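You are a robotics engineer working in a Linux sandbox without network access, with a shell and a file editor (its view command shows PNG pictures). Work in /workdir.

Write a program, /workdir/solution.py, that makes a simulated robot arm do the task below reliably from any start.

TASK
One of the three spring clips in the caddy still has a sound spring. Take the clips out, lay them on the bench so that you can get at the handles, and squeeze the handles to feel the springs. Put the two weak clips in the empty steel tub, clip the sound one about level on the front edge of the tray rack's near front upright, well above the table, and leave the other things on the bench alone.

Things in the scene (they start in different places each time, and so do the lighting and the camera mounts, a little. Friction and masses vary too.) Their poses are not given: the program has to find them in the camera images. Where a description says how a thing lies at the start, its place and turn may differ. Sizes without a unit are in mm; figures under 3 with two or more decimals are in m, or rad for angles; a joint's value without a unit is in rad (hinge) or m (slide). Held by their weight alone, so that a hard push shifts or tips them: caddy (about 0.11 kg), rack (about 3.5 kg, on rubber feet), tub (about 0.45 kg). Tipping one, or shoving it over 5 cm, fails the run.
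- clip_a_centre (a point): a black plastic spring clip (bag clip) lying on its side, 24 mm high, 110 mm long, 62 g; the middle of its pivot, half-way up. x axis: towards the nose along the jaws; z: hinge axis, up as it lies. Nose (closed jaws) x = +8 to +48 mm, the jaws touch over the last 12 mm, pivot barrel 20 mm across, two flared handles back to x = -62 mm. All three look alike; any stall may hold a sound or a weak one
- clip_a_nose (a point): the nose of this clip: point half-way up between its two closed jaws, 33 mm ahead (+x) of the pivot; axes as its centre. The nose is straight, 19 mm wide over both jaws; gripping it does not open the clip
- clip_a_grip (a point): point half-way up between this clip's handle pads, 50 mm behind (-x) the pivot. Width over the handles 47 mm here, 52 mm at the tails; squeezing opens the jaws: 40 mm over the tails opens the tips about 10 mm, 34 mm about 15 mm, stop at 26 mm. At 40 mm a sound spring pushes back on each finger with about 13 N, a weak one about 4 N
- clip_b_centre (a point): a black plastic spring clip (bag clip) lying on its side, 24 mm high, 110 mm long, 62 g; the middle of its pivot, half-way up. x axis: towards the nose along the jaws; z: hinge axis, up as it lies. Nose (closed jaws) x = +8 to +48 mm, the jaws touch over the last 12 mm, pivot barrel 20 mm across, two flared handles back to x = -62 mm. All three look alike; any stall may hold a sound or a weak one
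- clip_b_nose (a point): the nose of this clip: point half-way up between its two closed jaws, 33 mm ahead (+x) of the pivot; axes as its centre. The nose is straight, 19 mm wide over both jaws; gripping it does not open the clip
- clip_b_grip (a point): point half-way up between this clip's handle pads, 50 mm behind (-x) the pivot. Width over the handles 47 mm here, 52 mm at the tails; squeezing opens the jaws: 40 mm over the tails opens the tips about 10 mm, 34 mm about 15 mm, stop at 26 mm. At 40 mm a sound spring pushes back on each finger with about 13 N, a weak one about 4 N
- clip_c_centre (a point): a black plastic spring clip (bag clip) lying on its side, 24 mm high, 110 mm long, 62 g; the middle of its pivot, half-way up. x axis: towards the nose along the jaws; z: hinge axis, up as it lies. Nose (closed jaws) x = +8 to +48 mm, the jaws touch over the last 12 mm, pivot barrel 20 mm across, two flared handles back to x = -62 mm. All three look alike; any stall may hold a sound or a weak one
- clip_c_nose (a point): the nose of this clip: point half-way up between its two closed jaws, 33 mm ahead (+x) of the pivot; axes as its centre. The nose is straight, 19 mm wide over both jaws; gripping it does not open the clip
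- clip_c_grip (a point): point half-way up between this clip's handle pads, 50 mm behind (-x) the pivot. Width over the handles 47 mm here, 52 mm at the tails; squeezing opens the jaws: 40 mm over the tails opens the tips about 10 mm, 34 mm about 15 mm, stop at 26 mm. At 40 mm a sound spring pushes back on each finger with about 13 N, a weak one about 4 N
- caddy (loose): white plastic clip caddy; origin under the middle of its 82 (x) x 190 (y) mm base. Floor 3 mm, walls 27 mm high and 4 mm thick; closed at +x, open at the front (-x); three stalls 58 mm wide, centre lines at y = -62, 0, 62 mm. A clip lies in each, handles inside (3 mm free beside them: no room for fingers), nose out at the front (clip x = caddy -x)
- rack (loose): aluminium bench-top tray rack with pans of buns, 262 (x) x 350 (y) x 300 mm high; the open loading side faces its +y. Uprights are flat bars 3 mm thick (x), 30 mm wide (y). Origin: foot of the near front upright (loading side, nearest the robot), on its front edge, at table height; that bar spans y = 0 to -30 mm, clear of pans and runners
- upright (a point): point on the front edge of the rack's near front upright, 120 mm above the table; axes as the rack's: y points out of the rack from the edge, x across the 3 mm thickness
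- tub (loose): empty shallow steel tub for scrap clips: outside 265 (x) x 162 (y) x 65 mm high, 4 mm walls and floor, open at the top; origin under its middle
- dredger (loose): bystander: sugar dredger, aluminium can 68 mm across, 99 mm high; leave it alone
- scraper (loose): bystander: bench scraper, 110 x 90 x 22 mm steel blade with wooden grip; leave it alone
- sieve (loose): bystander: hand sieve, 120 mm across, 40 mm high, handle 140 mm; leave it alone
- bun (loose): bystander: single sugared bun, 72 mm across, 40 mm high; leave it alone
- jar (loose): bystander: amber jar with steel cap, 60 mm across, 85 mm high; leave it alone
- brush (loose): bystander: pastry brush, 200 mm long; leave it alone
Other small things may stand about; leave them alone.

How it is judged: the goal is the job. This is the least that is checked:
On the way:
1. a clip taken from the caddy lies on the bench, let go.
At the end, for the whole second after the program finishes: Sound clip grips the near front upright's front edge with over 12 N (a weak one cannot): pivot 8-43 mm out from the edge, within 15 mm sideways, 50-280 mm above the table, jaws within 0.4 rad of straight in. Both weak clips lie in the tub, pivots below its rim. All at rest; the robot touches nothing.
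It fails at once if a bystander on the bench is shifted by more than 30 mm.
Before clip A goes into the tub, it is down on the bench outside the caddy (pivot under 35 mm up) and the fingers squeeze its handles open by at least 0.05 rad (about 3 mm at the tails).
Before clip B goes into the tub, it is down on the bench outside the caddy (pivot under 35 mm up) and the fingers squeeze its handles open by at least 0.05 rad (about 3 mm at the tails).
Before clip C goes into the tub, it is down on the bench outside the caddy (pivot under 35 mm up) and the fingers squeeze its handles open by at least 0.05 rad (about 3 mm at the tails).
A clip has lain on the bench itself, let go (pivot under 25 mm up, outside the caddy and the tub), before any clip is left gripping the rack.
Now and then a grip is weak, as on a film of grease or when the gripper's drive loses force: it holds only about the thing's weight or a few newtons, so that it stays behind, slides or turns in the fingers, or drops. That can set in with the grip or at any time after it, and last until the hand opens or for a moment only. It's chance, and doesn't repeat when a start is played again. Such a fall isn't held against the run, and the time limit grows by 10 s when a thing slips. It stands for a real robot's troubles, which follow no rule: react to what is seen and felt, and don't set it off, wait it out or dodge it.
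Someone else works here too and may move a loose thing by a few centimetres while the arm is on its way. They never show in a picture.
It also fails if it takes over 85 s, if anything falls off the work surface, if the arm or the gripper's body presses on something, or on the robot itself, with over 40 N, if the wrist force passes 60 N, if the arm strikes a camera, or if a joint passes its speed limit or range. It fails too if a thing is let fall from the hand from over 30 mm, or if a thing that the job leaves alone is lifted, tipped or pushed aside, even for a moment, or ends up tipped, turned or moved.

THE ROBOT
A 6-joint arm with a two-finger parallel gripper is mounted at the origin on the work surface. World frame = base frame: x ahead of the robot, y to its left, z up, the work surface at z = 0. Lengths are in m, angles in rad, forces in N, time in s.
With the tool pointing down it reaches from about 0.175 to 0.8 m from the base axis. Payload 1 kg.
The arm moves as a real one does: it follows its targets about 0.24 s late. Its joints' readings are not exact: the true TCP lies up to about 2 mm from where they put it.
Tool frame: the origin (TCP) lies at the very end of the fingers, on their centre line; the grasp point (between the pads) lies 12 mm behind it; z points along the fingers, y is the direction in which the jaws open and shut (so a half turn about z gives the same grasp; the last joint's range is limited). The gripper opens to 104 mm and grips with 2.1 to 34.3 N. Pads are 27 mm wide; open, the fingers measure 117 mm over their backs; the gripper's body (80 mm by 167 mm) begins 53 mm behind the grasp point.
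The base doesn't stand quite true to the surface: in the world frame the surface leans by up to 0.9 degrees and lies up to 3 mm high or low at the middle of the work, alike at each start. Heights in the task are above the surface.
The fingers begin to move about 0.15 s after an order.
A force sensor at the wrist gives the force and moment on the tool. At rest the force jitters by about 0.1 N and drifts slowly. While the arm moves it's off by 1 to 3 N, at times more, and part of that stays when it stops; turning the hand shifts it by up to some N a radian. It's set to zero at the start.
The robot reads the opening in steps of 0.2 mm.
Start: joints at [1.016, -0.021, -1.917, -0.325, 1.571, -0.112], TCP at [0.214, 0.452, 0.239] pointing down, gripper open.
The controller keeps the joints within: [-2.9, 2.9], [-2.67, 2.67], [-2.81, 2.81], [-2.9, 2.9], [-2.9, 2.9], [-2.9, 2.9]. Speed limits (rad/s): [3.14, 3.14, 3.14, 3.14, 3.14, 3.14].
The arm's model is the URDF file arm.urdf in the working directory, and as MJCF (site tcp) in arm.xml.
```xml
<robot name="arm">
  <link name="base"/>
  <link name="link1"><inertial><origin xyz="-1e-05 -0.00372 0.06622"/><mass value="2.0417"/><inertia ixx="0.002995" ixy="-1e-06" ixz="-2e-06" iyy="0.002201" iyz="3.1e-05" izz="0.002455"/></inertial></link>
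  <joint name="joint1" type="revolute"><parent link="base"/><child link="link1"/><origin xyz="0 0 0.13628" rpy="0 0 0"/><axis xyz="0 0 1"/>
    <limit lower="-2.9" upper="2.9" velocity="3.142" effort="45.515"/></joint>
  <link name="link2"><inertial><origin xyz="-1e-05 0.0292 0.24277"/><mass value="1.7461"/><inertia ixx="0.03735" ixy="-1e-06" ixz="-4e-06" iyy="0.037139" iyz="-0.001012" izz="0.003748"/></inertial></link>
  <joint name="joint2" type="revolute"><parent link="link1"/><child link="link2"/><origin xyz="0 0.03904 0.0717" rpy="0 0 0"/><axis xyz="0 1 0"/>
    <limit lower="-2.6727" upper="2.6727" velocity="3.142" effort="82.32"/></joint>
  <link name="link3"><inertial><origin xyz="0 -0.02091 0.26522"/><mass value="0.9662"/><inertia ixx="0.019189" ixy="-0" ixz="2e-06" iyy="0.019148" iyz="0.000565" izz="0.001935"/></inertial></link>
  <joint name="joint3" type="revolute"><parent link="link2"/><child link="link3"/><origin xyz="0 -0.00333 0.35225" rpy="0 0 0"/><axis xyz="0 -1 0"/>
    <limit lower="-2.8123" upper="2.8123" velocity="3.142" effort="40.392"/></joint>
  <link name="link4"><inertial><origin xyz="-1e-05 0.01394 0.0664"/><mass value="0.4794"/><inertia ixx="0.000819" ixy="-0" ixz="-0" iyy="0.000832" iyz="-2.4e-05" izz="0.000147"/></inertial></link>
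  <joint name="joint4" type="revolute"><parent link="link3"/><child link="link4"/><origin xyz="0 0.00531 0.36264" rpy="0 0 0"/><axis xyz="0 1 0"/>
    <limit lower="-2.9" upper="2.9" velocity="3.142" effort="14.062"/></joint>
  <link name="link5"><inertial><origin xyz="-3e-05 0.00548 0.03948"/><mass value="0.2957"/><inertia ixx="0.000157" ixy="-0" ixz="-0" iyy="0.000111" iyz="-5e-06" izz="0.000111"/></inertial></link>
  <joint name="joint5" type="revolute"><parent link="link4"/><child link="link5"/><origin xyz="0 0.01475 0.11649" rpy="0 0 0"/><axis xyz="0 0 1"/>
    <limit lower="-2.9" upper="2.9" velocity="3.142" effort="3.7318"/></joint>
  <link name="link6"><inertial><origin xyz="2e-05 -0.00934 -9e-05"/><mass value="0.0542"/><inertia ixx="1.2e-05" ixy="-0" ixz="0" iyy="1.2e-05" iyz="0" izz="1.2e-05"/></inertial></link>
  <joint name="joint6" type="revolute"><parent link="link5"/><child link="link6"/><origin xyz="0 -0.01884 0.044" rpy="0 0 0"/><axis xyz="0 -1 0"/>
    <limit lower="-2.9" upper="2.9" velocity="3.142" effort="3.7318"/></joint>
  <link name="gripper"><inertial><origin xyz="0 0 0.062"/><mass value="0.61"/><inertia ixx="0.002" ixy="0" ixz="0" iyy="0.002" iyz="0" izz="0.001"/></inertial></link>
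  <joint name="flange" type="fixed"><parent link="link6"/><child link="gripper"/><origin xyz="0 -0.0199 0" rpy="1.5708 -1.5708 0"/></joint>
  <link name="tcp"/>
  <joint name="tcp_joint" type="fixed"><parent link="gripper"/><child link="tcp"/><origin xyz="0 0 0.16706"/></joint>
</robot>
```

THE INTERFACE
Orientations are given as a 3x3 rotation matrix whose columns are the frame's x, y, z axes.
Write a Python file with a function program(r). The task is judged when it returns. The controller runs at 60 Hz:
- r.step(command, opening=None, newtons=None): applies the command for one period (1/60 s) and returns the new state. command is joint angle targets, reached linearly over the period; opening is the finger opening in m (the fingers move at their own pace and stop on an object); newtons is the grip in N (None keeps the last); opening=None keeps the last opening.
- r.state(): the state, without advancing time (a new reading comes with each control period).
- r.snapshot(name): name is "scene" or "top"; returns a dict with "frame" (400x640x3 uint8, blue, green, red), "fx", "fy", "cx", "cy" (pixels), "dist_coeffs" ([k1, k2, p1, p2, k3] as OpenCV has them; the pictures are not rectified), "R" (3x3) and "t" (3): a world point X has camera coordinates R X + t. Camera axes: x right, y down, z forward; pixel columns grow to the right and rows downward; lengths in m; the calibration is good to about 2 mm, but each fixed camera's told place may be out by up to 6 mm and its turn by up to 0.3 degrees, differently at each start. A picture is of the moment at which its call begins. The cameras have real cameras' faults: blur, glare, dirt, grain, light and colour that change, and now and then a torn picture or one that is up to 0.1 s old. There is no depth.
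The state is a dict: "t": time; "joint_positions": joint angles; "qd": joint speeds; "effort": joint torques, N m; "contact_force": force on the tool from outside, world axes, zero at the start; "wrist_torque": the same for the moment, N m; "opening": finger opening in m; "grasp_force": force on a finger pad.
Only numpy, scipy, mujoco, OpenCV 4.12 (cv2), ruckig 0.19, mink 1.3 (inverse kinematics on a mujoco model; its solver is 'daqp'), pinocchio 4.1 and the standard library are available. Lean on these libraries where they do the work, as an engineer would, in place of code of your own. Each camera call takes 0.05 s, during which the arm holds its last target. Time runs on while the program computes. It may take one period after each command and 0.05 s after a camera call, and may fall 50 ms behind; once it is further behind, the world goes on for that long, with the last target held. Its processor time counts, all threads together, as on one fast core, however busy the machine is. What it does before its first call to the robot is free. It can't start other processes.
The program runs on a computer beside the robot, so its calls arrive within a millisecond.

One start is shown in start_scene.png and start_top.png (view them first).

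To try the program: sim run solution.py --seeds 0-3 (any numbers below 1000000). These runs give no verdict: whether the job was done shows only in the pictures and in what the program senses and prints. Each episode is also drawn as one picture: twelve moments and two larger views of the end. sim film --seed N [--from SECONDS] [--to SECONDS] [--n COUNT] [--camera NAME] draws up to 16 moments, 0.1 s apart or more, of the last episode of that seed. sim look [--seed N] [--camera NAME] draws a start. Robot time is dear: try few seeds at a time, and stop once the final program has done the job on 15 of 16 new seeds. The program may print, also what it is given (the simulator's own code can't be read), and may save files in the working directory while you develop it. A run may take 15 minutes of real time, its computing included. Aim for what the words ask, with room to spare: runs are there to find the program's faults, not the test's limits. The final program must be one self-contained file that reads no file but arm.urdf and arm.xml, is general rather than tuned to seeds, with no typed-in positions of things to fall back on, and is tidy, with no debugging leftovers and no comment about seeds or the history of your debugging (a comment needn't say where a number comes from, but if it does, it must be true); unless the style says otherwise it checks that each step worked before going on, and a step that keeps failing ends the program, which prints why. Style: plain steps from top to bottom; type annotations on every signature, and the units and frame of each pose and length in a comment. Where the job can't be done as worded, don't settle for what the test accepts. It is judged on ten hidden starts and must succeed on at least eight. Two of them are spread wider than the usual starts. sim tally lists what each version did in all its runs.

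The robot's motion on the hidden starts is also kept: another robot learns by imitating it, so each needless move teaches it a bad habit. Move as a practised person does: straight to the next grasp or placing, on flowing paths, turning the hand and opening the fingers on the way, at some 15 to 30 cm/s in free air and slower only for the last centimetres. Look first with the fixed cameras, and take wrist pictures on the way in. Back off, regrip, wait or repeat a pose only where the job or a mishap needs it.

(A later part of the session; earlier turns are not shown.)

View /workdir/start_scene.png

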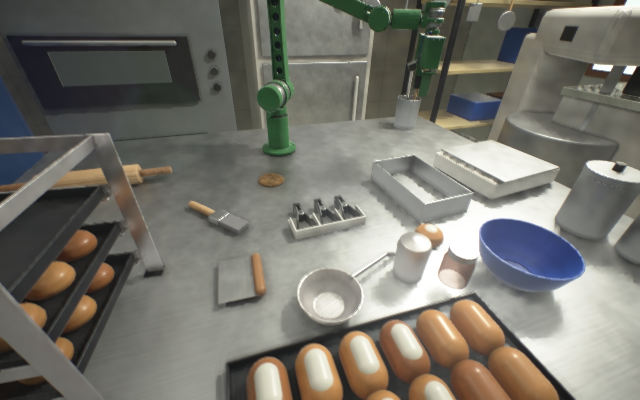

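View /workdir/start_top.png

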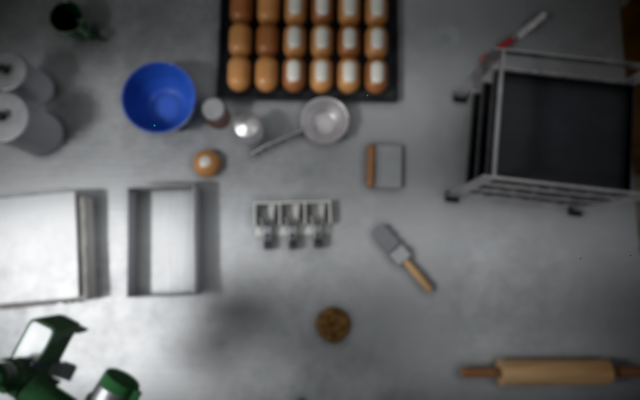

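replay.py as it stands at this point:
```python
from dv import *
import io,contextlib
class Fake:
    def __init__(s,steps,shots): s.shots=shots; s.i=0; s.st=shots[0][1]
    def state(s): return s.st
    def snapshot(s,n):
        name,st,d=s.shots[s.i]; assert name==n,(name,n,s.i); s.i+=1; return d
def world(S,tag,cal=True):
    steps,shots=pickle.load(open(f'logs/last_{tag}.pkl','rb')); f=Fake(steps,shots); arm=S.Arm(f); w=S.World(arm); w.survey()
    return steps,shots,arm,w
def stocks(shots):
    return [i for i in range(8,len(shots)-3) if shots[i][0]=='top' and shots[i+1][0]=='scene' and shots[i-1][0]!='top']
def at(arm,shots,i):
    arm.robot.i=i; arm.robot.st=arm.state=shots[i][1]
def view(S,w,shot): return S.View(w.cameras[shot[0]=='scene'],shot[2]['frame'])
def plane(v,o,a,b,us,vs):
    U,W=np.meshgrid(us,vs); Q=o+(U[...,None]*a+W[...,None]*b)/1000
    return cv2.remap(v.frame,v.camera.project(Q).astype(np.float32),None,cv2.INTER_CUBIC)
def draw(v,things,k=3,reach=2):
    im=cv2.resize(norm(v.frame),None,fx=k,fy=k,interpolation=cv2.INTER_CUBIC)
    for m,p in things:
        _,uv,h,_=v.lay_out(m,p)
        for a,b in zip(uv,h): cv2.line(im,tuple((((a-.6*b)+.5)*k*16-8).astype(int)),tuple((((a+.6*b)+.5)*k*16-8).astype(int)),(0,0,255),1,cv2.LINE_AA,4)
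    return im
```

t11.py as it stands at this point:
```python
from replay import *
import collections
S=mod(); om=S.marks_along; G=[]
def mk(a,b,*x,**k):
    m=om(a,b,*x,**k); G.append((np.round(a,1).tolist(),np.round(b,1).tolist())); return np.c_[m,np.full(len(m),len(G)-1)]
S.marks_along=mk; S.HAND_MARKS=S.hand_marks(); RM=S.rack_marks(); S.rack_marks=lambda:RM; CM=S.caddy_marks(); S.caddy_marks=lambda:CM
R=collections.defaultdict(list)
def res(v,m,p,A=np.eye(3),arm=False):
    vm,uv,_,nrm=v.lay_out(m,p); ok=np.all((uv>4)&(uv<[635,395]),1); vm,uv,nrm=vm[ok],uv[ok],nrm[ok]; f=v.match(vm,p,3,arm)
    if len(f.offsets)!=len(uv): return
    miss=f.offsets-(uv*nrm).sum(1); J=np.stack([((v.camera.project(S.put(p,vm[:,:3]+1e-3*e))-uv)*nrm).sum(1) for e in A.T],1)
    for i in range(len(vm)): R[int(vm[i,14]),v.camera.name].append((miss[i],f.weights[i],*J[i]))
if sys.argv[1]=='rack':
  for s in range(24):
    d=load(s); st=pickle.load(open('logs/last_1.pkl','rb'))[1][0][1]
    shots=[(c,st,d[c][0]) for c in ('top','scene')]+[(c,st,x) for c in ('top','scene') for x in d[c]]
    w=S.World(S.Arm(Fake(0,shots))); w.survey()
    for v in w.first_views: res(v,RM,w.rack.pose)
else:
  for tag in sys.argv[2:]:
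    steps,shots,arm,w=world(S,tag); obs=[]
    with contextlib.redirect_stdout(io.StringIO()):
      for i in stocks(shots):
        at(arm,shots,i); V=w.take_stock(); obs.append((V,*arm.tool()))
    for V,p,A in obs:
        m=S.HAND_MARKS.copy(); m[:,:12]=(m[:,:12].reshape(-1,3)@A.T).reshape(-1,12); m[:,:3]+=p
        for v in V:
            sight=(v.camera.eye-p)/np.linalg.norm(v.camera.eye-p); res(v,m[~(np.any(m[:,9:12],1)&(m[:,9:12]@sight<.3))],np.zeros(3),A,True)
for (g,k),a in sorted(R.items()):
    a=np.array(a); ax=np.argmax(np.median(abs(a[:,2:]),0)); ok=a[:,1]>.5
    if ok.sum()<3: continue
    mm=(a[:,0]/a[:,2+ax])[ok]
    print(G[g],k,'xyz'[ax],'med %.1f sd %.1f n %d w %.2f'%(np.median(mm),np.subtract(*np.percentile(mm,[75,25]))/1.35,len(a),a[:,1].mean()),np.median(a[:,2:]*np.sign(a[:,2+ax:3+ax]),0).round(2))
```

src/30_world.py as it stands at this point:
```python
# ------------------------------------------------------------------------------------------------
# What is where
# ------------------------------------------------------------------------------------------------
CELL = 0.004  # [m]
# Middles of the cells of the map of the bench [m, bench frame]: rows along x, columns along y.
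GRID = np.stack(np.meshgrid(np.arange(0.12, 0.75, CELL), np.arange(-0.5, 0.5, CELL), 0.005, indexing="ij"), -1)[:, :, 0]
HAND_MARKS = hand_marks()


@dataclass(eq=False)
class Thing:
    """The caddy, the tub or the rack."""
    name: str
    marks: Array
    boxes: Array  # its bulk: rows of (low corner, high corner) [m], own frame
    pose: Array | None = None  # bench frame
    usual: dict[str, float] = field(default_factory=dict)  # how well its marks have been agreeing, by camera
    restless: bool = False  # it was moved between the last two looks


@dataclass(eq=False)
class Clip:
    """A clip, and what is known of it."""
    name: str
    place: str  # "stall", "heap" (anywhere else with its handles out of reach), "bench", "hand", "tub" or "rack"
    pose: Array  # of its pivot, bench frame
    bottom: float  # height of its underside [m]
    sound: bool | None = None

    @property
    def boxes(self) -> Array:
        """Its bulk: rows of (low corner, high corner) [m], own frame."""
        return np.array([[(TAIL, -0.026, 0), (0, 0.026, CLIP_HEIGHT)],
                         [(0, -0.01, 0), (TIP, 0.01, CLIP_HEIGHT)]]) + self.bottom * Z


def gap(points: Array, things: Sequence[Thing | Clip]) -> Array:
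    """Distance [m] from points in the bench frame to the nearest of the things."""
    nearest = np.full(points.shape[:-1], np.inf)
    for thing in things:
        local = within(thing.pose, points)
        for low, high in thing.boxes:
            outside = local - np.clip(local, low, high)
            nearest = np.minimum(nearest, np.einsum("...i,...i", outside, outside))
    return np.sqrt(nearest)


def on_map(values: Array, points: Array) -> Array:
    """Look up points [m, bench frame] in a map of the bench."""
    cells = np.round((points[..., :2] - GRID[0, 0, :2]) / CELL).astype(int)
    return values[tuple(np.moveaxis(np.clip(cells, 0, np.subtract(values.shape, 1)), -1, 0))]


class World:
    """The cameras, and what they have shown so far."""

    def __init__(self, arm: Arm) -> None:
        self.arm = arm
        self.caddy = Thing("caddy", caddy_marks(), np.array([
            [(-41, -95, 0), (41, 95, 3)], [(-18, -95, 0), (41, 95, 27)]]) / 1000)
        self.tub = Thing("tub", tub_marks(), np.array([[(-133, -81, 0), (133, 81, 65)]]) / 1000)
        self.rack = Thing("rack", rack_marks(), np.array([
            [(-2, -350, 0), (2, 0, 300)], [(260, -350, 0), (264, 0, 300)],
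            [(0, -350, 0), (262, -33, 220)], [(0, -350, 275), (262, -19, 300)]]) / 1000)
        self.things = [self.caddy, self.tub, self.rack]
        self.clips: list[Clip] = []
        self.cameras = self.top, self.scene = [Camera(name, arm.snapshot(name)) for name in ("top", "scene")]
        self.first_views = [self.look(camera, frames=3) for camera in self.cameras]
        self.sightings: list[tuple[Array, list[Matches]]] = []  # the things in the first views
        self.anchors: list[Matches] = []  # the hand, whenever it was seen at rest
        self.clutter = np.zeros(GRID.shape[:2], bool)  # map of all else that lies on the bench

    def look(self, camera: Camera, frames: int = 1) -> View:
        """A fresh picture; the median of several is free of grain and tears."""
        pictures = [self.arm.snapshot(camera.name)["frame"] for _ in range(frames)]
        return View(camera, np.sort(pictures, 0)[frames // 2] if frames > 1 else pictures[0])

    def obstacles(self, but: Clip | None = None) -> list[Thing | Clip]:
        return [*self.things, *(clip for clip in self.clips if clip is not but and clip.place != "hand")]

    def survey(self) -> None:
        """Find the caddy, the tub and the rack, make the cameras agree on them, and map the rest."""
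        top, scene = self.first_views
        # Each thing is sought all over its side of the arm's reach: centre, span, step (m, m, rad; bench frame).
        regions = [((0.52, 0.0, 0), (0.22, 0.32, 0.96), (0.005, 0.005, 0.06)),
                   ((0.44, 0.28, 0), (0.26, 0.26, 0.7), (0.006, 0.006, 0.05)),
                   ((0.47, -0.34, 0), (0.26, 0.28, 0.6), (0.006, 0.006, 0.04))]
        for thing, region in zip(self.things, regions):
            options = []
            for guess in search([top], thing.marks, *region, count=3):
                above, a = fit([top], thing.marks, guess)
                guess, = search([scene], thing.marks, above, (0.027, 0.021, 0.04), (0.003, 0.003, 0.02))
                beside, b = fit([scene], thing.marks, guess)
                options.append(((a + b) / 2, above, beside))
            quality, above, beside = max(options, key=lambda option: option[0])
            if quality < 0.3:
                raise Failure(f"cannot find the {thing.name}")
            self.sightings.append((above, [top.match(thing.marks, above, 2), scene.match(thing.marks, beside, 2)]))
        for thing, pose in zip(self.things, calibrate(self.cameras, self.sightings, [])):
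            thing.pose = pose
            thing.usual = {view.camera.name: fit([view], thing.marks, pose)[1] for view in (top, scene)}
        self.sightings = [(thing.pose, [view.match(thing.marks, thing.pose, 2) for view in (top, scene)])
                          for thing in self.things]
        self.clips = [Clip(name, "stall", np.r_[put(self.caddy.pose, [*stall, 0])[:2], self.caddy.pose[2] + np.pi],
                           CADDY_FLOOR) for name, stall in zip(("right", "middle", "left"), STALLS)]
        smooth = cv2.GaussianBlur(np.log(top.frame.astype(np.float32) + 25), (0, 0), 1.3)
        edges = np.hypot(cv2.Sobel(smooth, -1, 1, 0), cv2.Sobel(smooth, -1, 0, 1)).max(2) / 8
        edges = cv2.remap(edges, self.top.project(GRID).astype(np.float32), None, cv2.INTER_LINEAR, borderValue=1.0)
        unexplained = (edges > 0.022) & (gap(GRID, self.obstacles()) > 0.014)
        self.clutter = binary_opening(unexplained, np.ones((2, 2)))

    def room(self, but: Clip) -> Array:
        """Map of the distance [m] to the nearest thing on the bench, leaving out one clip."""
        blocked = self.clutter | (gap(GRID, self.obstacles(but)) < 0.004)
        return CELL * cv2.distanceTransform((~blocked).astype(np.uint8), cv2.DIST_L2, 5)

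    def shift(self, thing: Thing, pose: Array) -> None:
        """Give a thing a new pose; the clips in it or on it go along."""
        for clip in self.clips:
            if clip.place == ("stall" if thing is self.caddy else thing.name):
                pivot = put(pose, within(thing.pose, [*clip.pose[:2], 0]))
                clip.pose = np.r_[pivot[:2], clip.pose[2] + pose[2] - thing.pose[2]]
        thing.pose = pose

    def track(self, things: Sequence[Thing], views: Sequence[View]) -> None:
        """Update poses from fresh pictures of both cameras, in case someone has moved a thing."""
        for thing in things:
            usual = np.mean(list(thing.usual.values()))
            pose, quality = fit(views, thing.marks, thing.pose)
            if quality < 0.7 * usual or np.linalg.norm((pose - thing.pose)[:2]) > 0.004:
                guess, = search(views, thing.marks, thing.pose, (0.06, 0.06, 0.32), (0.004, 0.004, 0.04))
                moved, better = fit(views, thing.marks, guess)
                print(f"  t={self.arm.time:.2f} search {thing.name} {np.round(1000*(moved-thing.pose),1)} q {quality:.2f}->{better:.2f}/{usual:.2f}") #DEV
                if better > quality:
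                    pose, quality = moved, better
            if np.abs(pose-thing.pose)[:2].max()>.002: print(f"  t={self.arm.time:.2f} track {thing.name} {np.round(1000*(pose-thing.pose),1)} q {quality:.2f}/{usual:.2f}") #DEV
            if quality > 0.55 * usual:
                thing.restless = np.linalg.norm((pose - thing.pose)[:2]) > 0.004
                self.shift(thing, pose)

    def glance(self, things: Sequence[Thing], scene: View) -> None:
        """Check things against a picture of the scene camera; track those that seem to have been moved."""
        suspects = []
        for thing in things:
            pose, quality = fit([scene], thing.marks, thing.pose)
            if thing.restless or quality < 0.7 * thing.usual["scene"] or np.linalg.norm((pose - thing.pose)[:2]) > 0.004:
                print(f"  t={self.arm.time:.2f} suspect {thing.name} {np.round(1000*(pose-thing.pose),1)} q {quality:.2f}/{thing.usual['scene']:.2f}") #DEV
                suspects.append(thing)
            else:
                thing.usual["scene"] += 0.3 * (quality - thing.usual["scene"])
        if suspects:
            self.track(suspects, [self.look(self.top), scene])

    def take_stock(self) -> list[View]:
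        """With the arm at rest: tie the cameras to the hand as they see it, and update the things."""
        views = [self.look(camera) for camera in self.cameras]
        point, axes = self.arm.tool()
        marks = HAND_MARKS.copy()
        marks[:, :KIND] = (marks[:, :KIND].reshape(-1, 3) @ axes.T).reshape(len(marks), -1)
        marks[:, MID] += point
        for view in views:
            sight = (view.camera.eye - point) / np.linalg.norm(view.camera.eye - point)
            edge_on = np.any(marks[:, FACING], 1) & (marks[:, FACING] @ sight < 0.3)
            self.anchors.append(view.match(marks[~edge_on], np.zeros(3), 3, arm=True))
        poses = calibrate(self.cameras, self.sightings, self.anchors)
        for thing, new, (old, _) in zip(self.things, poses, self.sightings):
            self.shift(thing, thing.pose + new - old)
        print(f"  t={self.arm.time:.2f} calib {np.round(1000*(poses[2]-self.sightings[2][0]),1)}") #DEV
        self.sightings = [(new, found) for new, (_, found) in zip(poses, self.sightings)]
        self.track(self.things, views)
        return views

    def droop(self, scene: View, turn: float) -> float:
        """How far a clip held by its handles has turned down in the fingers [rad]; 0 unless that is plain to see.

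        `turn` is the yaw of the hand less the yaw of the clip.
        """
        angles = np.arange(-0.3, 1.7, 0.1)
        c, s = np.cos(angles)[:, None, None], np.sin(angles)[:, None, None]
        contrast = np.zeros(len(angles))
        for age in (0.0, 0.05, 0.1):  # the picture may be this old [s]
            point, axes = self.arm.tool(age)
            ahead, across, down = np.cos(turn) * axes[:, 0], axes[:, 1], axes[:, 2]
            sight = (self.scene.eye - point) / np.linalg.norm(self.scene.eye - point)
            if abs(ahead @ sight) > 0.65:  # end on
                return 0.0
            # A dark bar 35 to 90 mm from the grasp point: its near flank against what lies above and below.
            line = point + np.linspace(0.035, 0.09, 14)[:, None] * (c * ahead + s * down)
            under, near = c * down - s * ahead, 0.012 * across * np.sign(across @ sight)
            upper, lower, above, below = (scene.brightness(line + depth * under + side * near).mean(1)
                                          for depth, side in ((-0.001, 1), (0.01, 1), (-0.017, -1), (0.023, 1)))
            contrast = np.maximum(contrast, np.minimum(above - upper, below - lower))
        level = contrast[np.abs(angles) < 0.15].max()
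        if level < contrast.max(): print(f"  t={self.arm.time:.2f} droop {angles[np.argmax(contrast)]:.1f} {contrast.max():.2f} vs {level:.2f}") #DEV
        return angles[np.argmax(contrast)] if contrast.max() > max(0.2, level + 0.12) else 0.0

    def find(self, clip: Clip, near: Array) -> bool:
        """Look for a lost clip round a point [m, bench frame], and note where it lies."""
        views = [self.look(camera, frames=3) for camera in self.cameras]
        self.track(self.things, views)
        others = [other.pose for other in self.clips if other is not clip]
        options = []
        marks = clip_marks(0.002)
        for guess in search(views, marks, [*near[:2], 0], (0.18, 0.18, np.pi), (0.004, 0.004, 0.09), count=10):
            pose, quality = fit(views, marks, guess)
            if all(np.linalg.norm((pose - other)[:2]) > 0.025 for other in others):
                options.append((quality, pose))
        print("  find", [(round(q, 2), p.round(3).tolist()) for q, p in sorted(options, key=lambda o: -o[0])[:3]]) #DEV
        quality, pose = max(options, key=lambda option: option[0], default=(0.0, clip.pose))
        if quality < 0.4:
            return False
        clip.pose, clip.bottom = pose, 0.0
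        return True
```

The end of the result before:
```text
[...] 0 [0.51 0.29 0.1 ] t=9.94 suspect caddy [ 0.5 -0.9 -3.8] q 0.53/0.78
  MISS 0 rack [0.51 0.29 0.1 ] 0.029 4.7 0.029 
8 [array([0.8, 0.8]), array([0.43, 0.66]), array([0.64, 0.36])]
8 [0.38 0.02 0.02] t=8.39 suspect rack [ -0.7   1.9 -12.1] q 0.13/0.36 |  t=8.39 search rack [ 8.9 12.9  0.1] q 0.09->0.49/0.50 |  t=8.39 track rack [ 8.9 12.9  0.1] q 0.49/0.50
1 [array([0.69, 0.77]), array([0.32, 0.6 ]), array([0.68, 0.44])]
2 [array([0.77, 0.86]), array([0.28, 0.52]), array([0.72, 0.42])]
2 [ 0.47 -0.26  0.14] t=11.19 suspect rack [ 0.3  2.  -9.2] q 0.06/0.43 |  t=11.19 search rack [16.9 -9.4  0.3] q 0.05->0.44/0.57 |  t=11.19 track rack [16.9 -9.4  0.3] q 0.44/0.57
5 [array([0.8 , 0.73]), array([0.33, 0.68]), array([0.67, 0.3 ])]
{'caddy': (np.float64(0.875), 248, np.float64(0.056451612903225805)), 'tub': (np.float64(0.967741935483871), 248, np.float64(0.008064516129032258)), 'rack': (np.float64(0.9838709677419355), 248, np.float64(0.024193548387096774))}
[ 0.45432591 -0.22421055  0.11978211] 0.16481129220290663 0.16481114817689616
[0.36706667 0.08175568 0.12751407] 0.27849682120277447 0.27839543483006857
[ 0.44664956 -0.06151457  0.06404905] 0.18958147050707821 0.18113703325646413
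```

```bash
cd /workdir; cat >> replay.py <<'E'
def first(S,s):
    d=load(s); st=pickle.load(open('logs/last_1.pkl','rb'))[1][0][1]
    shots=[(c,st,d[c][0]) for c in ('top','scene')]+[(c,st,x) for c in ('top','scene') for x in d[c]]
    w=S.World(S.Arm(Fake(0,shots))); w.survey(); return w
def around(v,P,im,h=150,k=5):
    u=(v.camera.project(P)*k).astype(int); im=cv2.copyMakeBorder(im,400,400,400,400,0); return im[u[1]+400-h:u[1]+400+h,u[0]+400-250:u[0]+400+250]
E
cat > t13.py <<'E'
from replay import *
S=mod(); ims=[]
for s in range(24):
    w=first(S,s); V=w.first_views
    print(s,*[f'| {t.name} '+' '.join(f'{(1000*(a-t.pose)).round()} {b:.2f}' for a,b in [S.fit(U,t.marks,t.pose) for U in (V[:1],V[1:])])+' J %.2f'%S.fit(V,t.marks,t.pose)[1] for t in w.things])
    if s in (21,14,22):
        for t in w.things[:2]:
            for v in V: ims.append(around(v,S.put(t.pose,[0,0,.02]),draw(v,[(t.marks,t.pose)],5),300))
cv2.imwrite('a.png',grid(ims,4))
E
python t13.py
```

View /workdir/a.png

```text
0 | caddy [ 0.  0. -1.] 0.59 [-0. -0.  1.] 0.81 J 0.72 | tub [3. 0. 1.] 0.12 [-1. -0.  1.] 0.59 J 0.47 | rack [-0. -0.  1.] 0.68 [ 0.  0. -1.] 0.50 J 0.56
1 | caddy [ 0.  0. -1.] 0.69 [-0. -0.  1.] 0.77 J 0.74 | tub [ 0.  0. -0.] 0.32 [-0. -0.  2.] 0.60 J 0.46 | rack [ 0.  0. -2.] 0.67 [0. 0. 1.] 0.45 J 0.53
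2 | caddy [-0.  0.  2.] 0.76 [ 0. -0. -1.] 0.86 J 0.80 | tub [ 2. -0.  2.] 0.29 [-3. -0.  2.] 0.54 J 0.38 | rack [ 0. -0. -1.] 0.71 [ 0.  0. -0.] 0.42 J 0.51
3 | caddy [ 0.  0. -1.] 0.70 [-0. -0.  1.] 0.82 J 0.77 | tub [ 0.  0. -3.] 0.36 [-0. -1. 10.] 0.74 J 0.60 | rack [-0. -1.  2.] 0.57 [ 0.  0. -1.] 0.41 J 0.44
4 | caddy [-0. -0. -2.] 0.77 [-0.  1.  2.] 0.85 J 0.81 | tub [1. 0. 2.] 0.43 [-0. -0. -4.] 0.71 J 0.57 | rack [-0.  0. -0.] 0.61 [ 0. -0.  1.] 0.35 J 0.50
5 | caddy [ 1. -1. -2.] 0.80 [-1.  1. -1.] 0.72 J 0.63 | tub [-0.  1. -4.] 0.33 [ 0. -0.  3.] 0.68 J 0.48 | rack [ 0.  1. -3.] 0.66 [2. 1. 0.] 0.29 J 0.53
6 | caddy [0. 0. 1.] 0.72 [-1. -0. -0.] 0.55 J 0.59 | tub [-0.  0.  2.] 0.34 [ 0. -0. -3.] 0.57 J 0.46 | rack [ 0. -0. -1.] 0.66 [0. 0. 1.] 0.41 J 0.50
7 | caddy [1. 0. 2.] 0.75 [-1. -0.  2.] 0.65 J 0.63 | tub [-1. -0.  0.] 0.33 [ 1.  0. -3.] 0.65 J 0.46 | rack [-0. -0.  0.] 0.64 [ 0.  0. -1.] 0.45 J 0.52
8 | caddy [0. 0. 1.] 0.80 [-0. -0. -1.] 0.80 J 0.78 | tub [-1.  1.  1.] 0.43 [ 1. -1.  2.] 0.66 J 0.52 | rack [-0. -1.  1.] 0.64 [0. 0. 0.] 0.36 J 0.47
9 | caddy [ 1. -0. -7.] 0.65 [-1.  0.  8.] 0.78 J 0.58 | tub [-0.  0. -5.] 0.43 [ 0. -0.  8.] 0.69 J 0.58 | rack [-0. -0.  1.] 0.59 [ 0. -0.  1.] 0.36 J 0.45
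10 | caddy [ 0.  1. -2.] 0.75 [-0. -1.  1.] 0.82 J 0.73 | tub [ 1. -0.  1.] 0.13 [-1.  0. -0.] 0.62 J 0.41 | rack [-0. -1.  1.] 0.42 [ 0.  0. -0.] 0.63 J 0.60
11 | caddy [ 1.  0. -1.] 0.74 [-1. -0.  2.] 0.80 J 0.74 | tub [-0.  0. -2.] 0.35 [ 0. -0.  2.] 0.58 J 0.49 | rack [-1. -0.  3.] 0.58 [ 0.  0. -0.] 0.41 J 0.50
12 | caddy [  3.   2. -11.] 0.65 [ 1. -6. -1.] 0.84 J 0.40 | tub [ -1.  -3. -15.] 0.28 [  2.   5. -21.] 0.43 J 0.20 | rack [-0.  0.  0.] 0.62 [1. 0. 3.] 0.39 J 0.52
13 | caddy [ 1. -0.  7.] 0.68 [-1.  0.  4.] 0.70 J 0.56 | tub [-0.  0.  8.] 0.34 [  0.  -1. -12.] 0.62 J 0.44 | rack [-0. -0. -0.] 0.59 [ 0.  1. -1.] 0.43 J 0.52
14 | caddy [ 0. -0.  2.] 0.76 [-0.  0. -1.] 0.51 J 0.60 | tub [1. 0. 0.] 0.50 [-1. -0.  1.] 0.69 J 0.59 | rack [-1. -1.  5.] 0.73 [ 0.  0. -2.] 0.36 J 0.47
15 | caddy [ 0. -0.  8.] 0.67 [-0.  0. -3.] 0.57 J 0.56 | tub [-0.  0.  2.] 0.46 [ 0. -0. -5.] 0.55 J 0.49 | rack [-0. -1.  4.] 0.48 [ 0.  0. -1.] 0.57 J 0.59
16 | caddy [ 0. -1.  4.] 0.79 [-1.  1. -5.] 0.46 J 0.50 | tub [0. 0. 3.] 0.50 [-0. -1. -2.] 0.51 J 0.48 | rack [-1. -0.  2.] 0.59 [ 0.  0. -0.] 0.53 J 0.56
17 | caddy [ 1.  0. -3.] 0.79 [-1. -0.  6.] 0.81 J 0.67 | tub [-2. -0. -2.] 0.26 [ 1. -0.  6.] 0.65 J 0.47 | rack [-0. -1.  2.] 0.66 [ 0.  0. -0.] 0.44 J 0.52
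18 | caddy [-0. -0.  4.] 0.76 [ 0.  0. -5.] 0.81 J 0.79 | tub [ 0.  0. -2.] 0.51 [-1. -0.  3.] 0.52 J 0.52 | rack [-0. -0.  2.] 0.67 [ 0.  0. -0.] 0.56 J 0.63
19 | caddy [0. 1. 1.] 0.75 [-0. -0. -0.] 0.77 J 0.75 | tub [-0.  0. -1.] 0.23 [-0. -0.  2.] 0.63 J 0.49 | rack [ 0. -0. -1.] 0.54 [0. 0. 0.] 0.52 J 0.58
20 | caddy [-0. -0.  1.] 0.71 [ 0.  0. -4.] 0.59 J 0.62 | tub [-0.  0. -1.] 0.21 [ 0. -0. -0.] 0.58 J 0.43 | rack [-0. -0.  1.] 0.58 [-0. -0. -1.] 0.40 J 0.48
21 | caddy [ 4.  1. 14.] 0.62 [-4. -2. 29.] 0.64 J 0.21 | tub [ 3.  1. -3.] 0.06 [ 3.  1. 20.] 0.61 J 0.45 | rack [ 1.  1. -6.] 0.58 [-0. -0.  1.] 0.42 J 0.48
22 | caddy [0. 0. 2.] 0.69 [-1.  0. -9.] 0.48 J 0.54 | tub [ -1.  -3. -44.] 0.23 [ -1.  -5. -41.] 0.53 J 0.37 | rack [-0. -0. -1.] 0.59 [0. 0. 0.] 0.45 J 0.52
23 | caddy [ 1. -1. -2.] 0.75 [-1.  1.  5.] 0.77 J 0.61 | tub [-0.  0.  0.] 0.30 [ 1. -1.  1.] 0.67 J 0.49 | rack [ 0.  1. -3.] 0.68 [ 2.  1. -0.] 0.39 J 0.52
```

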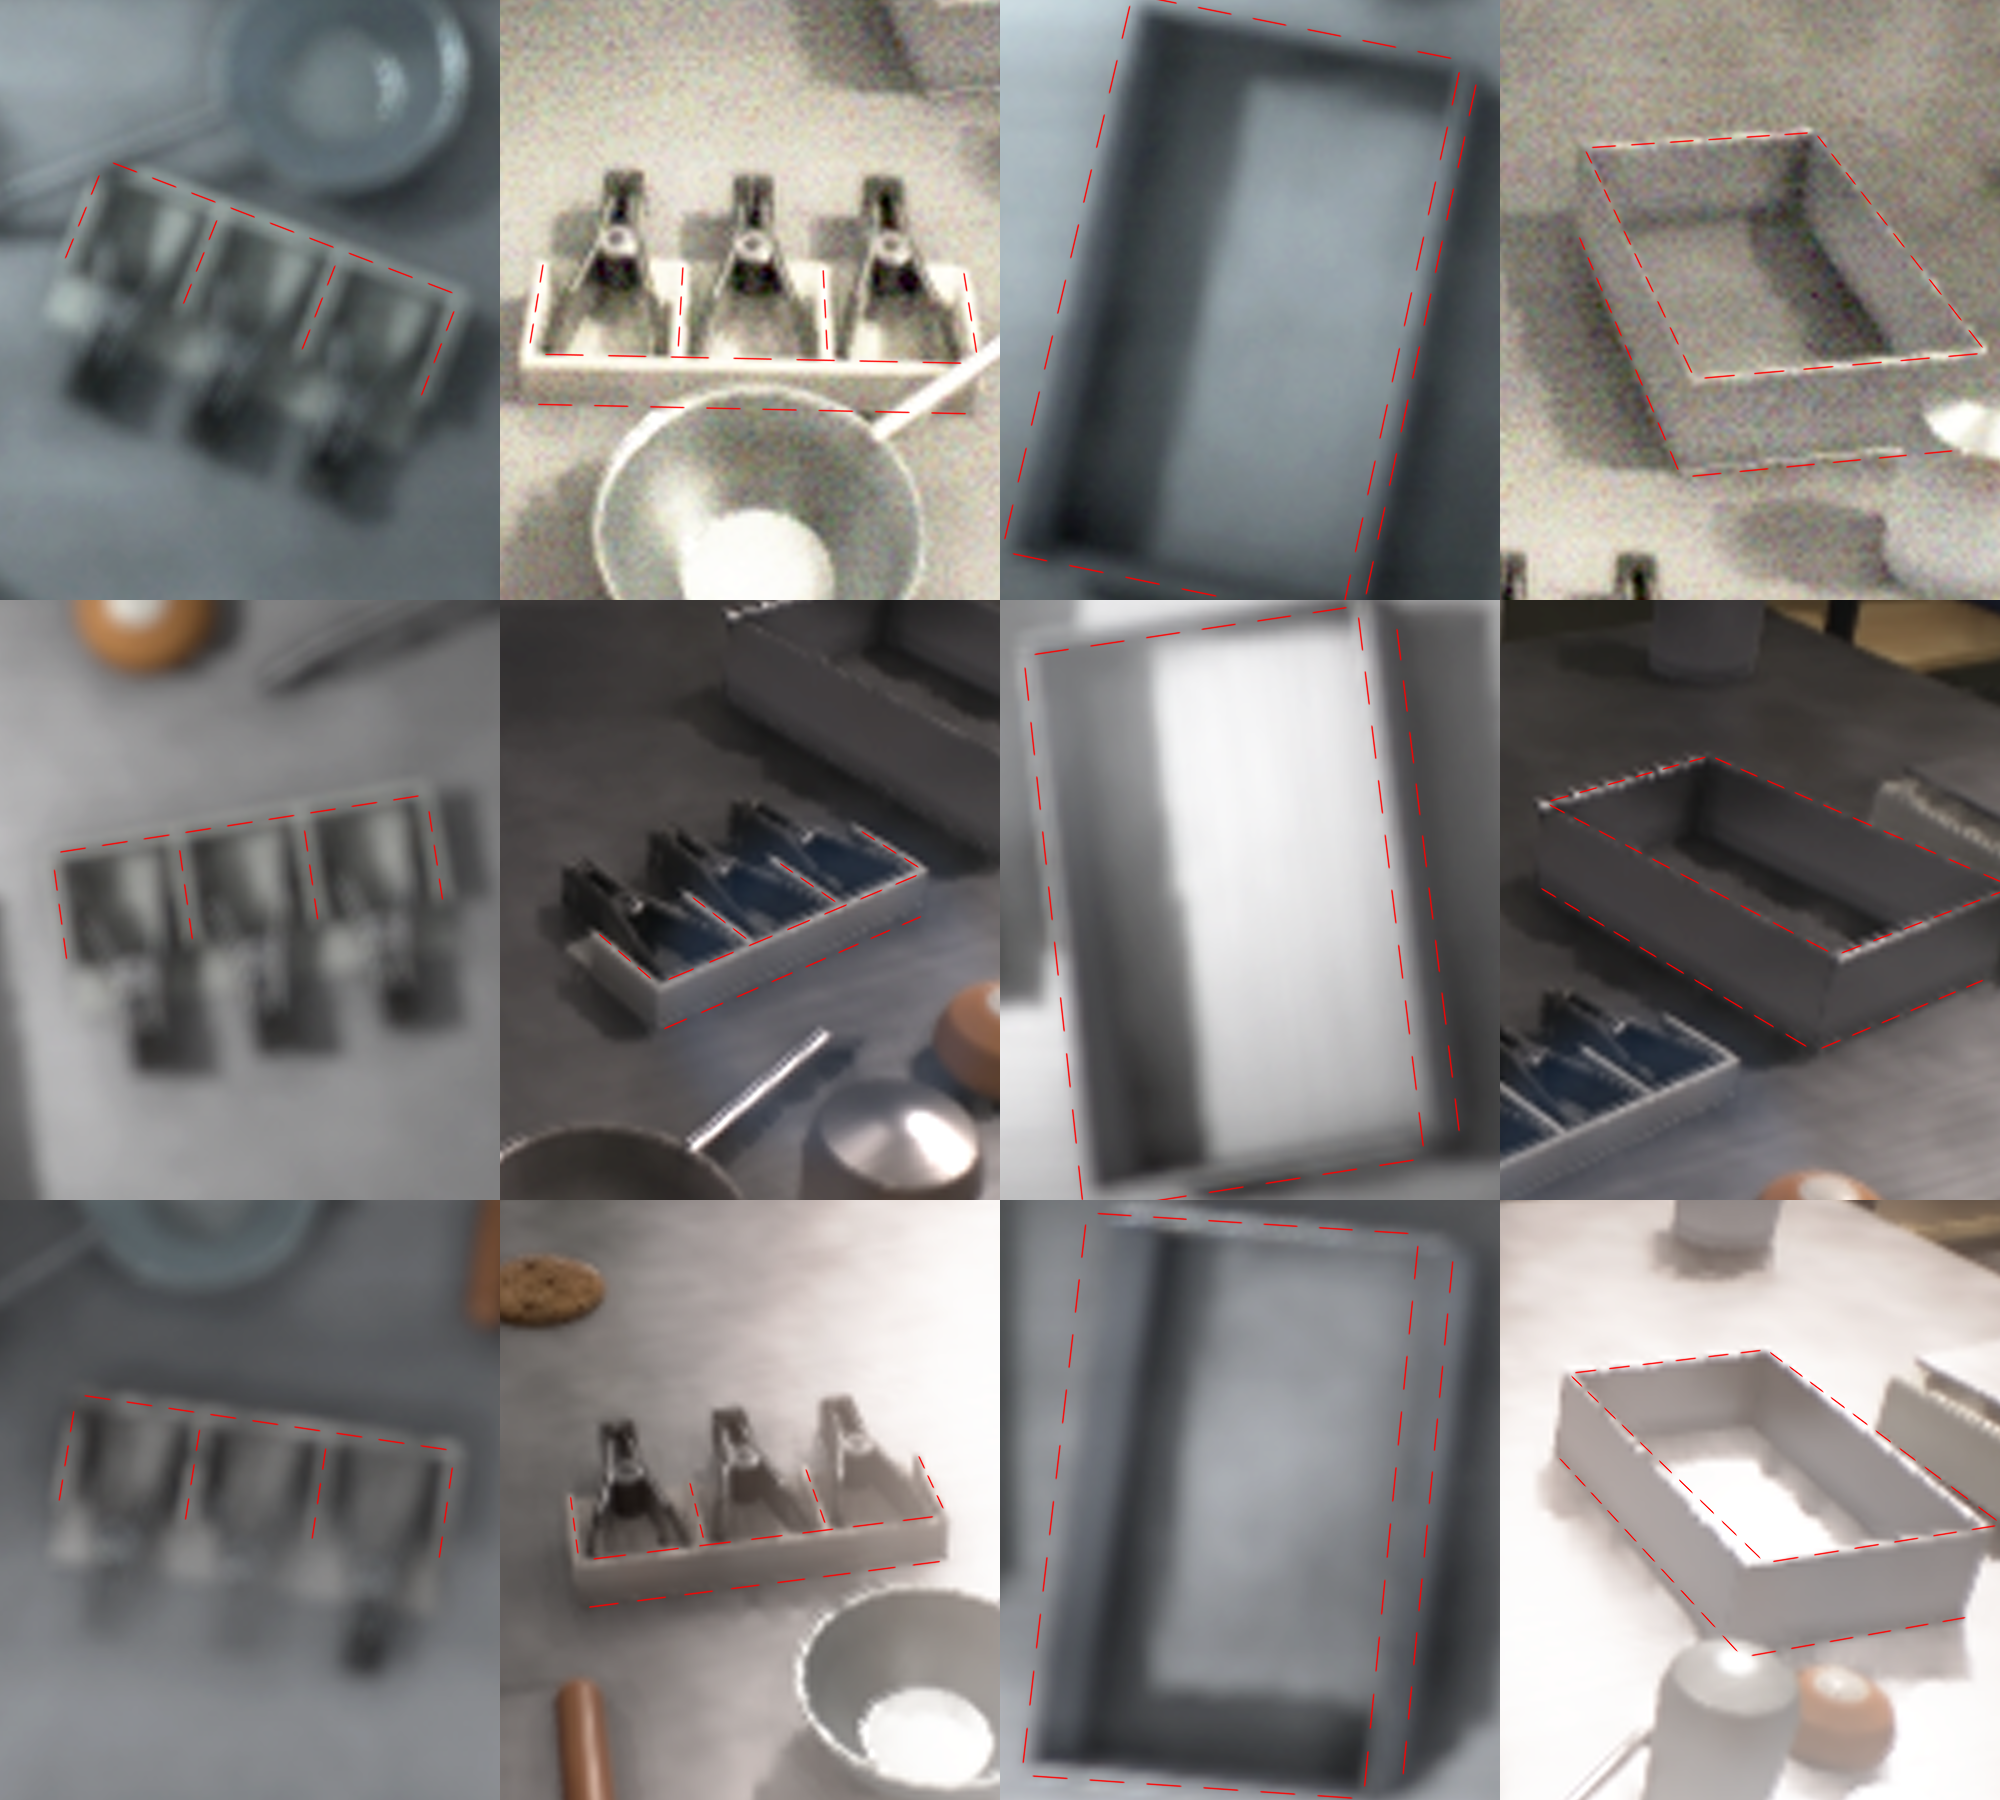

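```bash
cd /workdir; python - <<'E'
s=open('src/30_world.py').read()
a=s.index('    def survey('); b=s.index('        self.clips = [Clip(')
s=s[:a]+'''    def spot(self, thing: Thing, centre: Vector, span: Vector, step: Vector) -> tuple[Array, Array]:
        """Poses of a thing as the top and the scene camera first saw it; the arguments are as for `search`."""
        top, scene = self.first_views
        options = []
        for guess in search([top], thing.marks, centre, span, step, count=3):
            above, a = fit([top], thing.marks, guess)
            guess, = search([scene], thing.marks, guess, (0.027, 0.021, 0.06), (0.003, 0.003, 0.02))
            beside, b = fit([scene], thing.marks, guess)
            options.append(((a + b) / 2, above, beside))
        quality, above, beside = max(options, key=lambda option: option[0])
        print("  spot", thing.name, np.round([o[0] for o in options], 2)) #DEV
        if quality < 0.2:
            raise Failure(f"cannot find the {thing.name}")
        return above, beside

    def survey(self) -> None:
        """Find the caddy, the rack and the tub, make the cameras agree, and map the rest."""
        top, _ = views = self.first_views
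        # Each is sought all over its part of the arm's reach: the middle, the right or the left.
        seen = [self.spot(self.caddy, (0.52, 0.0, 0), (0.22, 0.32, 0.96), (0.005, 0.005, 0.06)),
                self.spot(self.rack, (0.47, -0.34, 0), (0.26, 0.28, 0.6), (0.006, 0.006, 0.04))]
        for _ in range(3):
            self.sightings = [(poses[0], [view.match(thing.marks, pose, 2) for view, pose in zip(views, poses)])
                              for thing, poses in zip(self.landmarks, seen)]
            self.caddy.pose, self.rack.pose = calibrate(self.cameras, self.sightings, [])
            seen = [(thing.pose, thing.pose) for thing in self.landmarks]
        _, guess = self.spot(self.tub, (0.44, 0.28, 0), (0.26, 0.26, 0.7), (0.006, 0.006, 0.05))
        self.tub.pose, _ = fit(views, self.tub.marks, guess)
        for thing in self.things:
            thing.usual = {view.camera.name: fit([view], thing.marks, thing.pose)[1] for view in views}
'''+s[b:]
s=s.replace("        self.clips: list[Clip] = []\n","        self.landmarks = [self.caddy, self.rack]  # sharp enough in both cameras to calibrate them by\n        self.clips: list[Clip] = []\n")
s=s.replace("# the things in the first views","# the landmarks in the first views")
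s=s.replace("zip(self.things, poses, self.sightings)","zip(self.landmarks, poses, self.sightings)").replace("poses[2]-self.sightings[2][0]","poses[1]-self.sightings[1][0]")
open('src/30_world.py','w').write(s)
E
python t13.py | sed 's/  */ /g'; sed -i 's/pairs\[::2\]/pairs[::3]/' t12.py; OMP_NUM_THREADS=1 python t12.py | grep -v spot | cut -c1-230
```

```text
 spot caddy [0.69 0.49 0.51]
 spot rack [0.56 0.29 0.41]
 spot tub [0.35 0.35 0.3 ]
0 | caddy [ 1. 0. -1.] 0.59 [-1. -0. 4.] 0.81 J 0.67 | tub [ 4. 0. -1.] 0.13 [-0. 0. 2.] 0.57 J 0.44 | rack [-0. -0. 1.] 0.68 [ 0. 0. -0.] 0.49 J 0.55
 spot caddy [0.72 0.38 0.5 ]
 spot rack [0.45 0.22 0.21]
 spot tub [0.45 0.17 0.33]
1 | caddy [ 0. 0. -1.] 0.69 [-0. -0. 1.] 0.77 J 0.73 | tub [0. 0. 1.] 0.32 [-0. -1. 4.] 0.58 J 0.43 | rack [ 0. 0. -2.] 0.66 [0. 0. 2.] 0.45 J 0.53
 spot caddy [0.81 0.38 0.55]
 spot rack [0.56 0.24 0.31]
 spot tub [0.39 0.29 0.11]
2 | caddy [0. 0. 1.] 0.76 [-0. -0. -0.] 0.86 J 0.81 | tub [ 5. -0. 0.] 0.25 [-1. -1. 1.] 0.53 J 0.37 | rack [ 1. 1. -9.] 0.71 [ 0. -1. 3.] 0.39 J 0.47
 spot caddy [0.76 0.55 0.54]
 spot rack [0.49 0.28 0.36]
 spot tub [0.53 0.42 0.41]
3 | caddy [ 0. 0. -1.] 0.70 [-0. -0. 2.] 0.82 J 0.76 | tub [ 1. 1. -4.] 0.35 [-0. -2. 11.] 0.75 J 0.54 | rack [-0. -0. 0.] 0.57 [ 0. 0. -1.] 0.40 J 0.44
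 spot caddy [0.81 0.41 0.39]
 spot rack [0.44 0.24 0.21]
 spot tub [0.57 0.42 0.4 ]
4 | caddy [ 0. 0. -3.] 0.77 [-0. 0. 3.] 0.85 J 0.80 | tub [2. 0. 3.] 0.43 [-1. -1. -3.] 0.71 J 0.53 | rack [ 0. 0. -2.] 0.61 [ 0. -0. 1.] 0.43 J 0.51
 spot caddy [0.76 0.52 0.58]
 spot rack [0.51 0.18 0.18]
 spot tub [0.48 0.14 0.35]
5 | caddy [ 0. -0. -1.] 0.80 [-1. 0. -1.] 0.72 J 0.70 | tub [-1. 2. -4.] 0.30 [ 0. -1. 1.] 0.64 J 0.44 | rack [-0. 0. -0.] 0.66 [2. 1. 4.] 0.32 J 0.53
 spot caddy [0.64 0.42 0.45]
 spot rack [0.48 0.34 0.26]
 spot tub [0.44 0.36 0.12]
6 | caddy [0. 0. 1.] 0.73 [-0. -1. -1.] 0.55 J 0.61 | tub [-0. 0. 3.] 0.32 [ 1. 0. -4.] 0.56 J 0.44 | rack [ 0. -0. -1.] 0.67 [0. 0. 0.] 0.40 J 0.50
 spot caddy [0.7 0.55 0.51]
 spot rack [0.54 0.28 0.18]
 spot tub [0.47 0.39 0.37]
7 | caddy [0. 0. 1.] 0.75 [-0. -0. -0.] 0.65 J 0.68 | tub [-2. -0. 1.] 0.14 [ 0. 1. -4.] 0.65 J 0.45 | rack [-0. -0. 2.] 0.64 [ 0. 0. -1.] 0.45 J 0.51
 spot caddy [0.79 0.43 0.57]
 spot rack [0.42 0.21 0.21]
 spot tub [0.5 0.38 0.35]
8 | caddy [0. 1. 1.] 0.80 [-0. -1. -2.] 0.81 J 0.75 | tub [-2. 2. 6.] 0.38 [ 1. -2. 8.] 0.63 J 0.39 | rack [-0. -0. 1.] 0.65 [ 0. 0. -1.] 0.35 J 0.46
 spot caddy [0.71 0.44 0.38]
 spot rack [0.48 0.35 0.3 ]
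 spot tub [0.56 0.2 0.37]
9 | caddy [ 1. -0. -7.] 0.65 [-1. -0. 7.] 0.78 J 0.63 | tub [-1. 0. -4.] 0.42 [ 1. -1. 9.] 0.70 J 0.56 | rack [-0. 0. 1.] 0.59 [0. 0. 1.] 0.36 J 0.45
 spot caddy [0.78 0.55 0.54]
 spot rack [0.53 0.29 0.27]
 spot tub [0.44 0.33 0.29]
10 | caddy [ 0. 1. -3.] 0.75 [-0. -1. 2.] 0.82 J 0.75 | tub [-3. 0. 0.] 0.30 [ 1. 1. -1.] 0.58 J 0.38 | rack [-0. -1. 1.] 0.43 [ 0. 0. -0.] 0.63 J 0.60
 spot caddy [0.77 0.54 0.52]
 spot rack [0.5 0.25 0.25]
 spot tub [0.46 0.37 0.31]
11 | caddy [ 0. 0. -0.] 0.74 [-0. -0. 1.] 0.80 J 0.76 | tub [-1. 1. -2.] 0.34 [ 0. -1. 2.] 0.59 J 0.46 | rack [-1. -0. 3.] 0.58 [ 0. 0. -0.] 0.40 J 0.50
 spot caddy [0.72 0.52 0.51]
 spot rack [0.49 0.11 0.19]
 spot tub [0.29 0.25 0.17]
12 | caddy [ 0. 0. -6.] 0.65 [ 0. -0. 3.] 0.85 J 0.77 | tub [0. 1. 5.] 0.37 [-0. -1. -1.] 0.44 J 0.37 | rack [ 0. 1. -4.] 0.62 [2. 1. 4.] 0.42 J 0.55
 spot caddy [0.68 0.34 0.43]
 spot rack [0.45 0.21 0.19]
 spot tub [0.45 0.15 0.24]
13 | caddy [1. 1. 3.] 0.68 [-0. -1. -0.] 0.69 J 0.67 | tub [-2. 3. 14.] 0.26 [ 1. -2. 5.] 0.57 J 0.32 | rack [-0. -0. 1.] 0.57 [0. 0. 0.] 0.40 J 0.50
 spot caddy [0.63 0.52 0.25]
 spot rack [0.52 0.29 0.25]
 spot tub [0.59 0.42 0.38]
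14 | caddy [ 1. -0. 4.] 0.76 [-1. 0. 3.] 0.51 J 0.53 | tub [ 2. 0. -1.] 0.50 [-2. -0. 1.] 0.68 J 0.45 | rack [-1. -0. 4.] 0.72 [ 0. 0. -1.] 0.36 J 0.47
 spot caddy [0.6 0.35 0.52]
 spot rack [0.38 0.3 0.15]
 spot tub [0.5 0.17 0.22]
15 | caddy [0. 0. 7.] 0.67 [-0. -0. -5.] 0.57 J 0.58 | tub [-0. 0. 5.] 0.46 [ 1. -1. -4.] 0.55 J 0.48 | rack [-1. -1. 4.] 0.47 [ 0. 0. -1.] 0.56 J 0.60
 spot caddy [0.56 0.41 0.47]
 spot rack [0.38 0.14 0.28]
 spot tub [0.47 0.25 0.27]
16 | caddy [0. 0. 4.] 0.79 [-1. 0. -5.] 0.46 J 0.55 | tub [1. 2. 8.] 0.49 [-0. -2. 5.] 0.47 J 0.31 | rack [-0. -0. 1.] 0.57 [1. 0. 0.] 0.55 J 0.57
 spot caddy [0.8 0.57 0.38]
 spot rack [0.53 0.3 0.27]
 spot tub [0.44 0.34 0.35]
17 | caddy [ 0. 1. -2.] 0.79 [-0. -0. 2.] 0.81 J 0.77 | tub [-5. 1. 0.] 0.25 [ 1. -2. 6.] 0.62 J 0.42 | rack [-1. -1. 3.] 0.66 [ 0. 1. -1.] 0.45 J 0.51
 spot caddy [0.78 0.52 0.51]
 spot rack [0.51 0.25 0.33]
 spot tub [0.51 0.25 0.32]
18 | caddy [0. 0. 4.] 0.77 [-0. -0. -3.] 0.81 J 0.76 | tub [ 1. 0. -2.] 0.50 [-1. -1. 4.] 0.52 J 0.50 | rack [-0. -0. 0.] 0.67 [0. 0. 0.] 0.56 J 0.64
 spot caddy [0.76 0.55 0.62]
 spot rack [0.52 0.31 0.29]
 spot tub [0.43 0.34 0.35]
19 | caddy [ 0. 1. -0.] 0.75 [-0. -0. -1.] 0.77 J 0.74 | tub [ 0. 0. -0.] 0.23 [-0. -0. 3.] 0.63 J 0.49 | rack [ 0. -0. -1.] 0.54 [0. 0. 0.] 0.52 J 0.58
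 spot caddy [0.49 0.44 0.45]
 spot rack [0.45 0.22 0.29]
 spot tub [0.35 0.09 0.1 ]
20 | caddy [-0. 0. 3.] 0.71 [ 0. -0. -4.] 0.59 J 0.61 | tub [-1. 0. 0.] 0.21 [ 0. -0. -1.] 0.59 J 0.44 | rack [ 1. 1. -5.] 0.58 [-0. -0. 1.] 0.41 J 0.46
 spot caddy [0.63 0.31 0.21]
 spot rack [0.49 0.25 0.19]
 spot tub [0.43 0.44 0.19]
21 | caddy [ 1. 1. -2.] 0.62 [-1. -1. 6.] 0.64 J 0.48 | tub [ 1. 0. -4.] 0.22 [-0. -0. 15.] 0.63 J 0.51 | rack [-0. -0. -1.] 0.57 [0. 0. 1.] 0.41 J 0.48
 spot caddy [0.6 0.38 0.38]
 spot rack [0.55 0.31 0.31]
 spot tub [0.44 0.19 0.32]
22 | caddy [0. 1. 2.] 0.71 [-1. -1. -9.] 0.48 J 0.55 | tub [ 0. 1. -2.] 0.26 [-0. -2. -5.] 0.55 J 0.37 | rack [ 0. -0. -2.] 0.62 [0. 0. 1.] 0.45 J 0.53
 spot caddy [0.76 0.64 0.42]
 spot rack [0.51 0.31 0.13]
 spot tub [0.49 0.47 0.34]
23 | caddy [ 0. -0. -2.] 0.75 [-1. 0. 4.] 0.77 J 0.73 | tub [-1. 1. 1.] 0.30 [ 2. -2. 2.] 0.67 J 0.44 | rack [-0. -0. 0.] 0.67 [3. 1. 7.] 0.42 J 0.54
10 [array([0.75, 0.82]), array([0.3 , 0.58]), array([0.43, 0.63])]
3 [array([0.7 , 0.82]), array([0.35, 0.75]), array([0.57, 0.4 ])]
3 [0.33 0.1  0.02] t=8.69 suspect rack [-1.5 -0.7  8.9] q 0.06/0.40 |  t=8.69 search rack [-12.7  21.3   0.9] q 0.06->0.33/0.48 |  t=8.69 track rack [-12.7  21.3   0.9] q 0.33/0.48
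4 [array([0.77, 0.85]), array([0.43, 0.71]), array([0.61, 0.43])]
4 [0.58 0.39 0.1 ] t=11.68 suspect caddy [-0.7  0.1 -0.4] q 0.55/0.82
4 [0.32 0.21 0.02] t=29.82 suspect caddy [-2.2  4.2 26.1] q 0.73/0.79 |  t=29.82 search caddy [-1.8  3.8 26.1] q 0.57->0.56/0.78 |  t=29.82 track caddy [-1.8  3.8 25.7] q 0.57/0.78
14 [array([0.76, 0.51]), array([0.5 , 0.68]), array([0.72, 0.36])]
14 [0.45 0.05 0.08] t=20.22 suspect caddy [ 0.5  4.6 41.3] q 0.37/0.45 |  t=20.22 search caddy [ 1.4  4.7 41.9] q 0.47->0.47/0.60 |  t=20.22 track caddy [ 1.4  4.7 42.1] q 0.47/0.60
21 [array([0.62, 0.64]), array([0.22, 0.63]), array([0.57, 0.41])]
0 [array([0.59, 0.81]), array([0.13, 0.57]), array([0.68, 0.49])]
8 [array([0.8 , 0.81]), array([0.38, 0.63]), array([0.65, 0.35])]
8 [0.38 0.02 0.02] t=8.39 suspect rack [ -0.9   1.8 -11.2] q 0.13/0.34 |  t=8.39 search rack [ 8.9 13.1 -0.3] q 0.09->0.48/0.49 |  t=8.39 track rack [ 8.9 13.1 -0.3] q 0.48/0.49
1 [array([0.69, 0.77]), array([0.32, 0.57]), array([0.68, 0.45])]
2 [array([0.77, 0.86]), array([0.26, 0.52]), array([0.72, 0.39])]
2 [ 0.47 -0.01  0.02] t=16.51 suspect rack [ 2.   1.3 -1.5] q 0.05/0.37 |  t=16.51 search rack [16.7 -8.4 -0.6] q 0.06->0.42/0.55 |  t=16.51 track rack [16.7 -8.4 -0.6] q 0.42/0.55
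5 [array([0.8 , 0.72]), array([0.29, 0.65]), array([0.67, 0.32])]
5 [0.35 0.04 0.02] t=18.89 suspect rack [4.4 1.3 9.7] q 0.36/0.34
{'caddy': (np.float64(1.0), 168, np.float64(0.03571428571428571)), 'tub': (np.float64(1.0), 168, np.float64(0.0)), 'rack': (np.float64(1.0), 168, np.float64(0.047619047619047616))}
```

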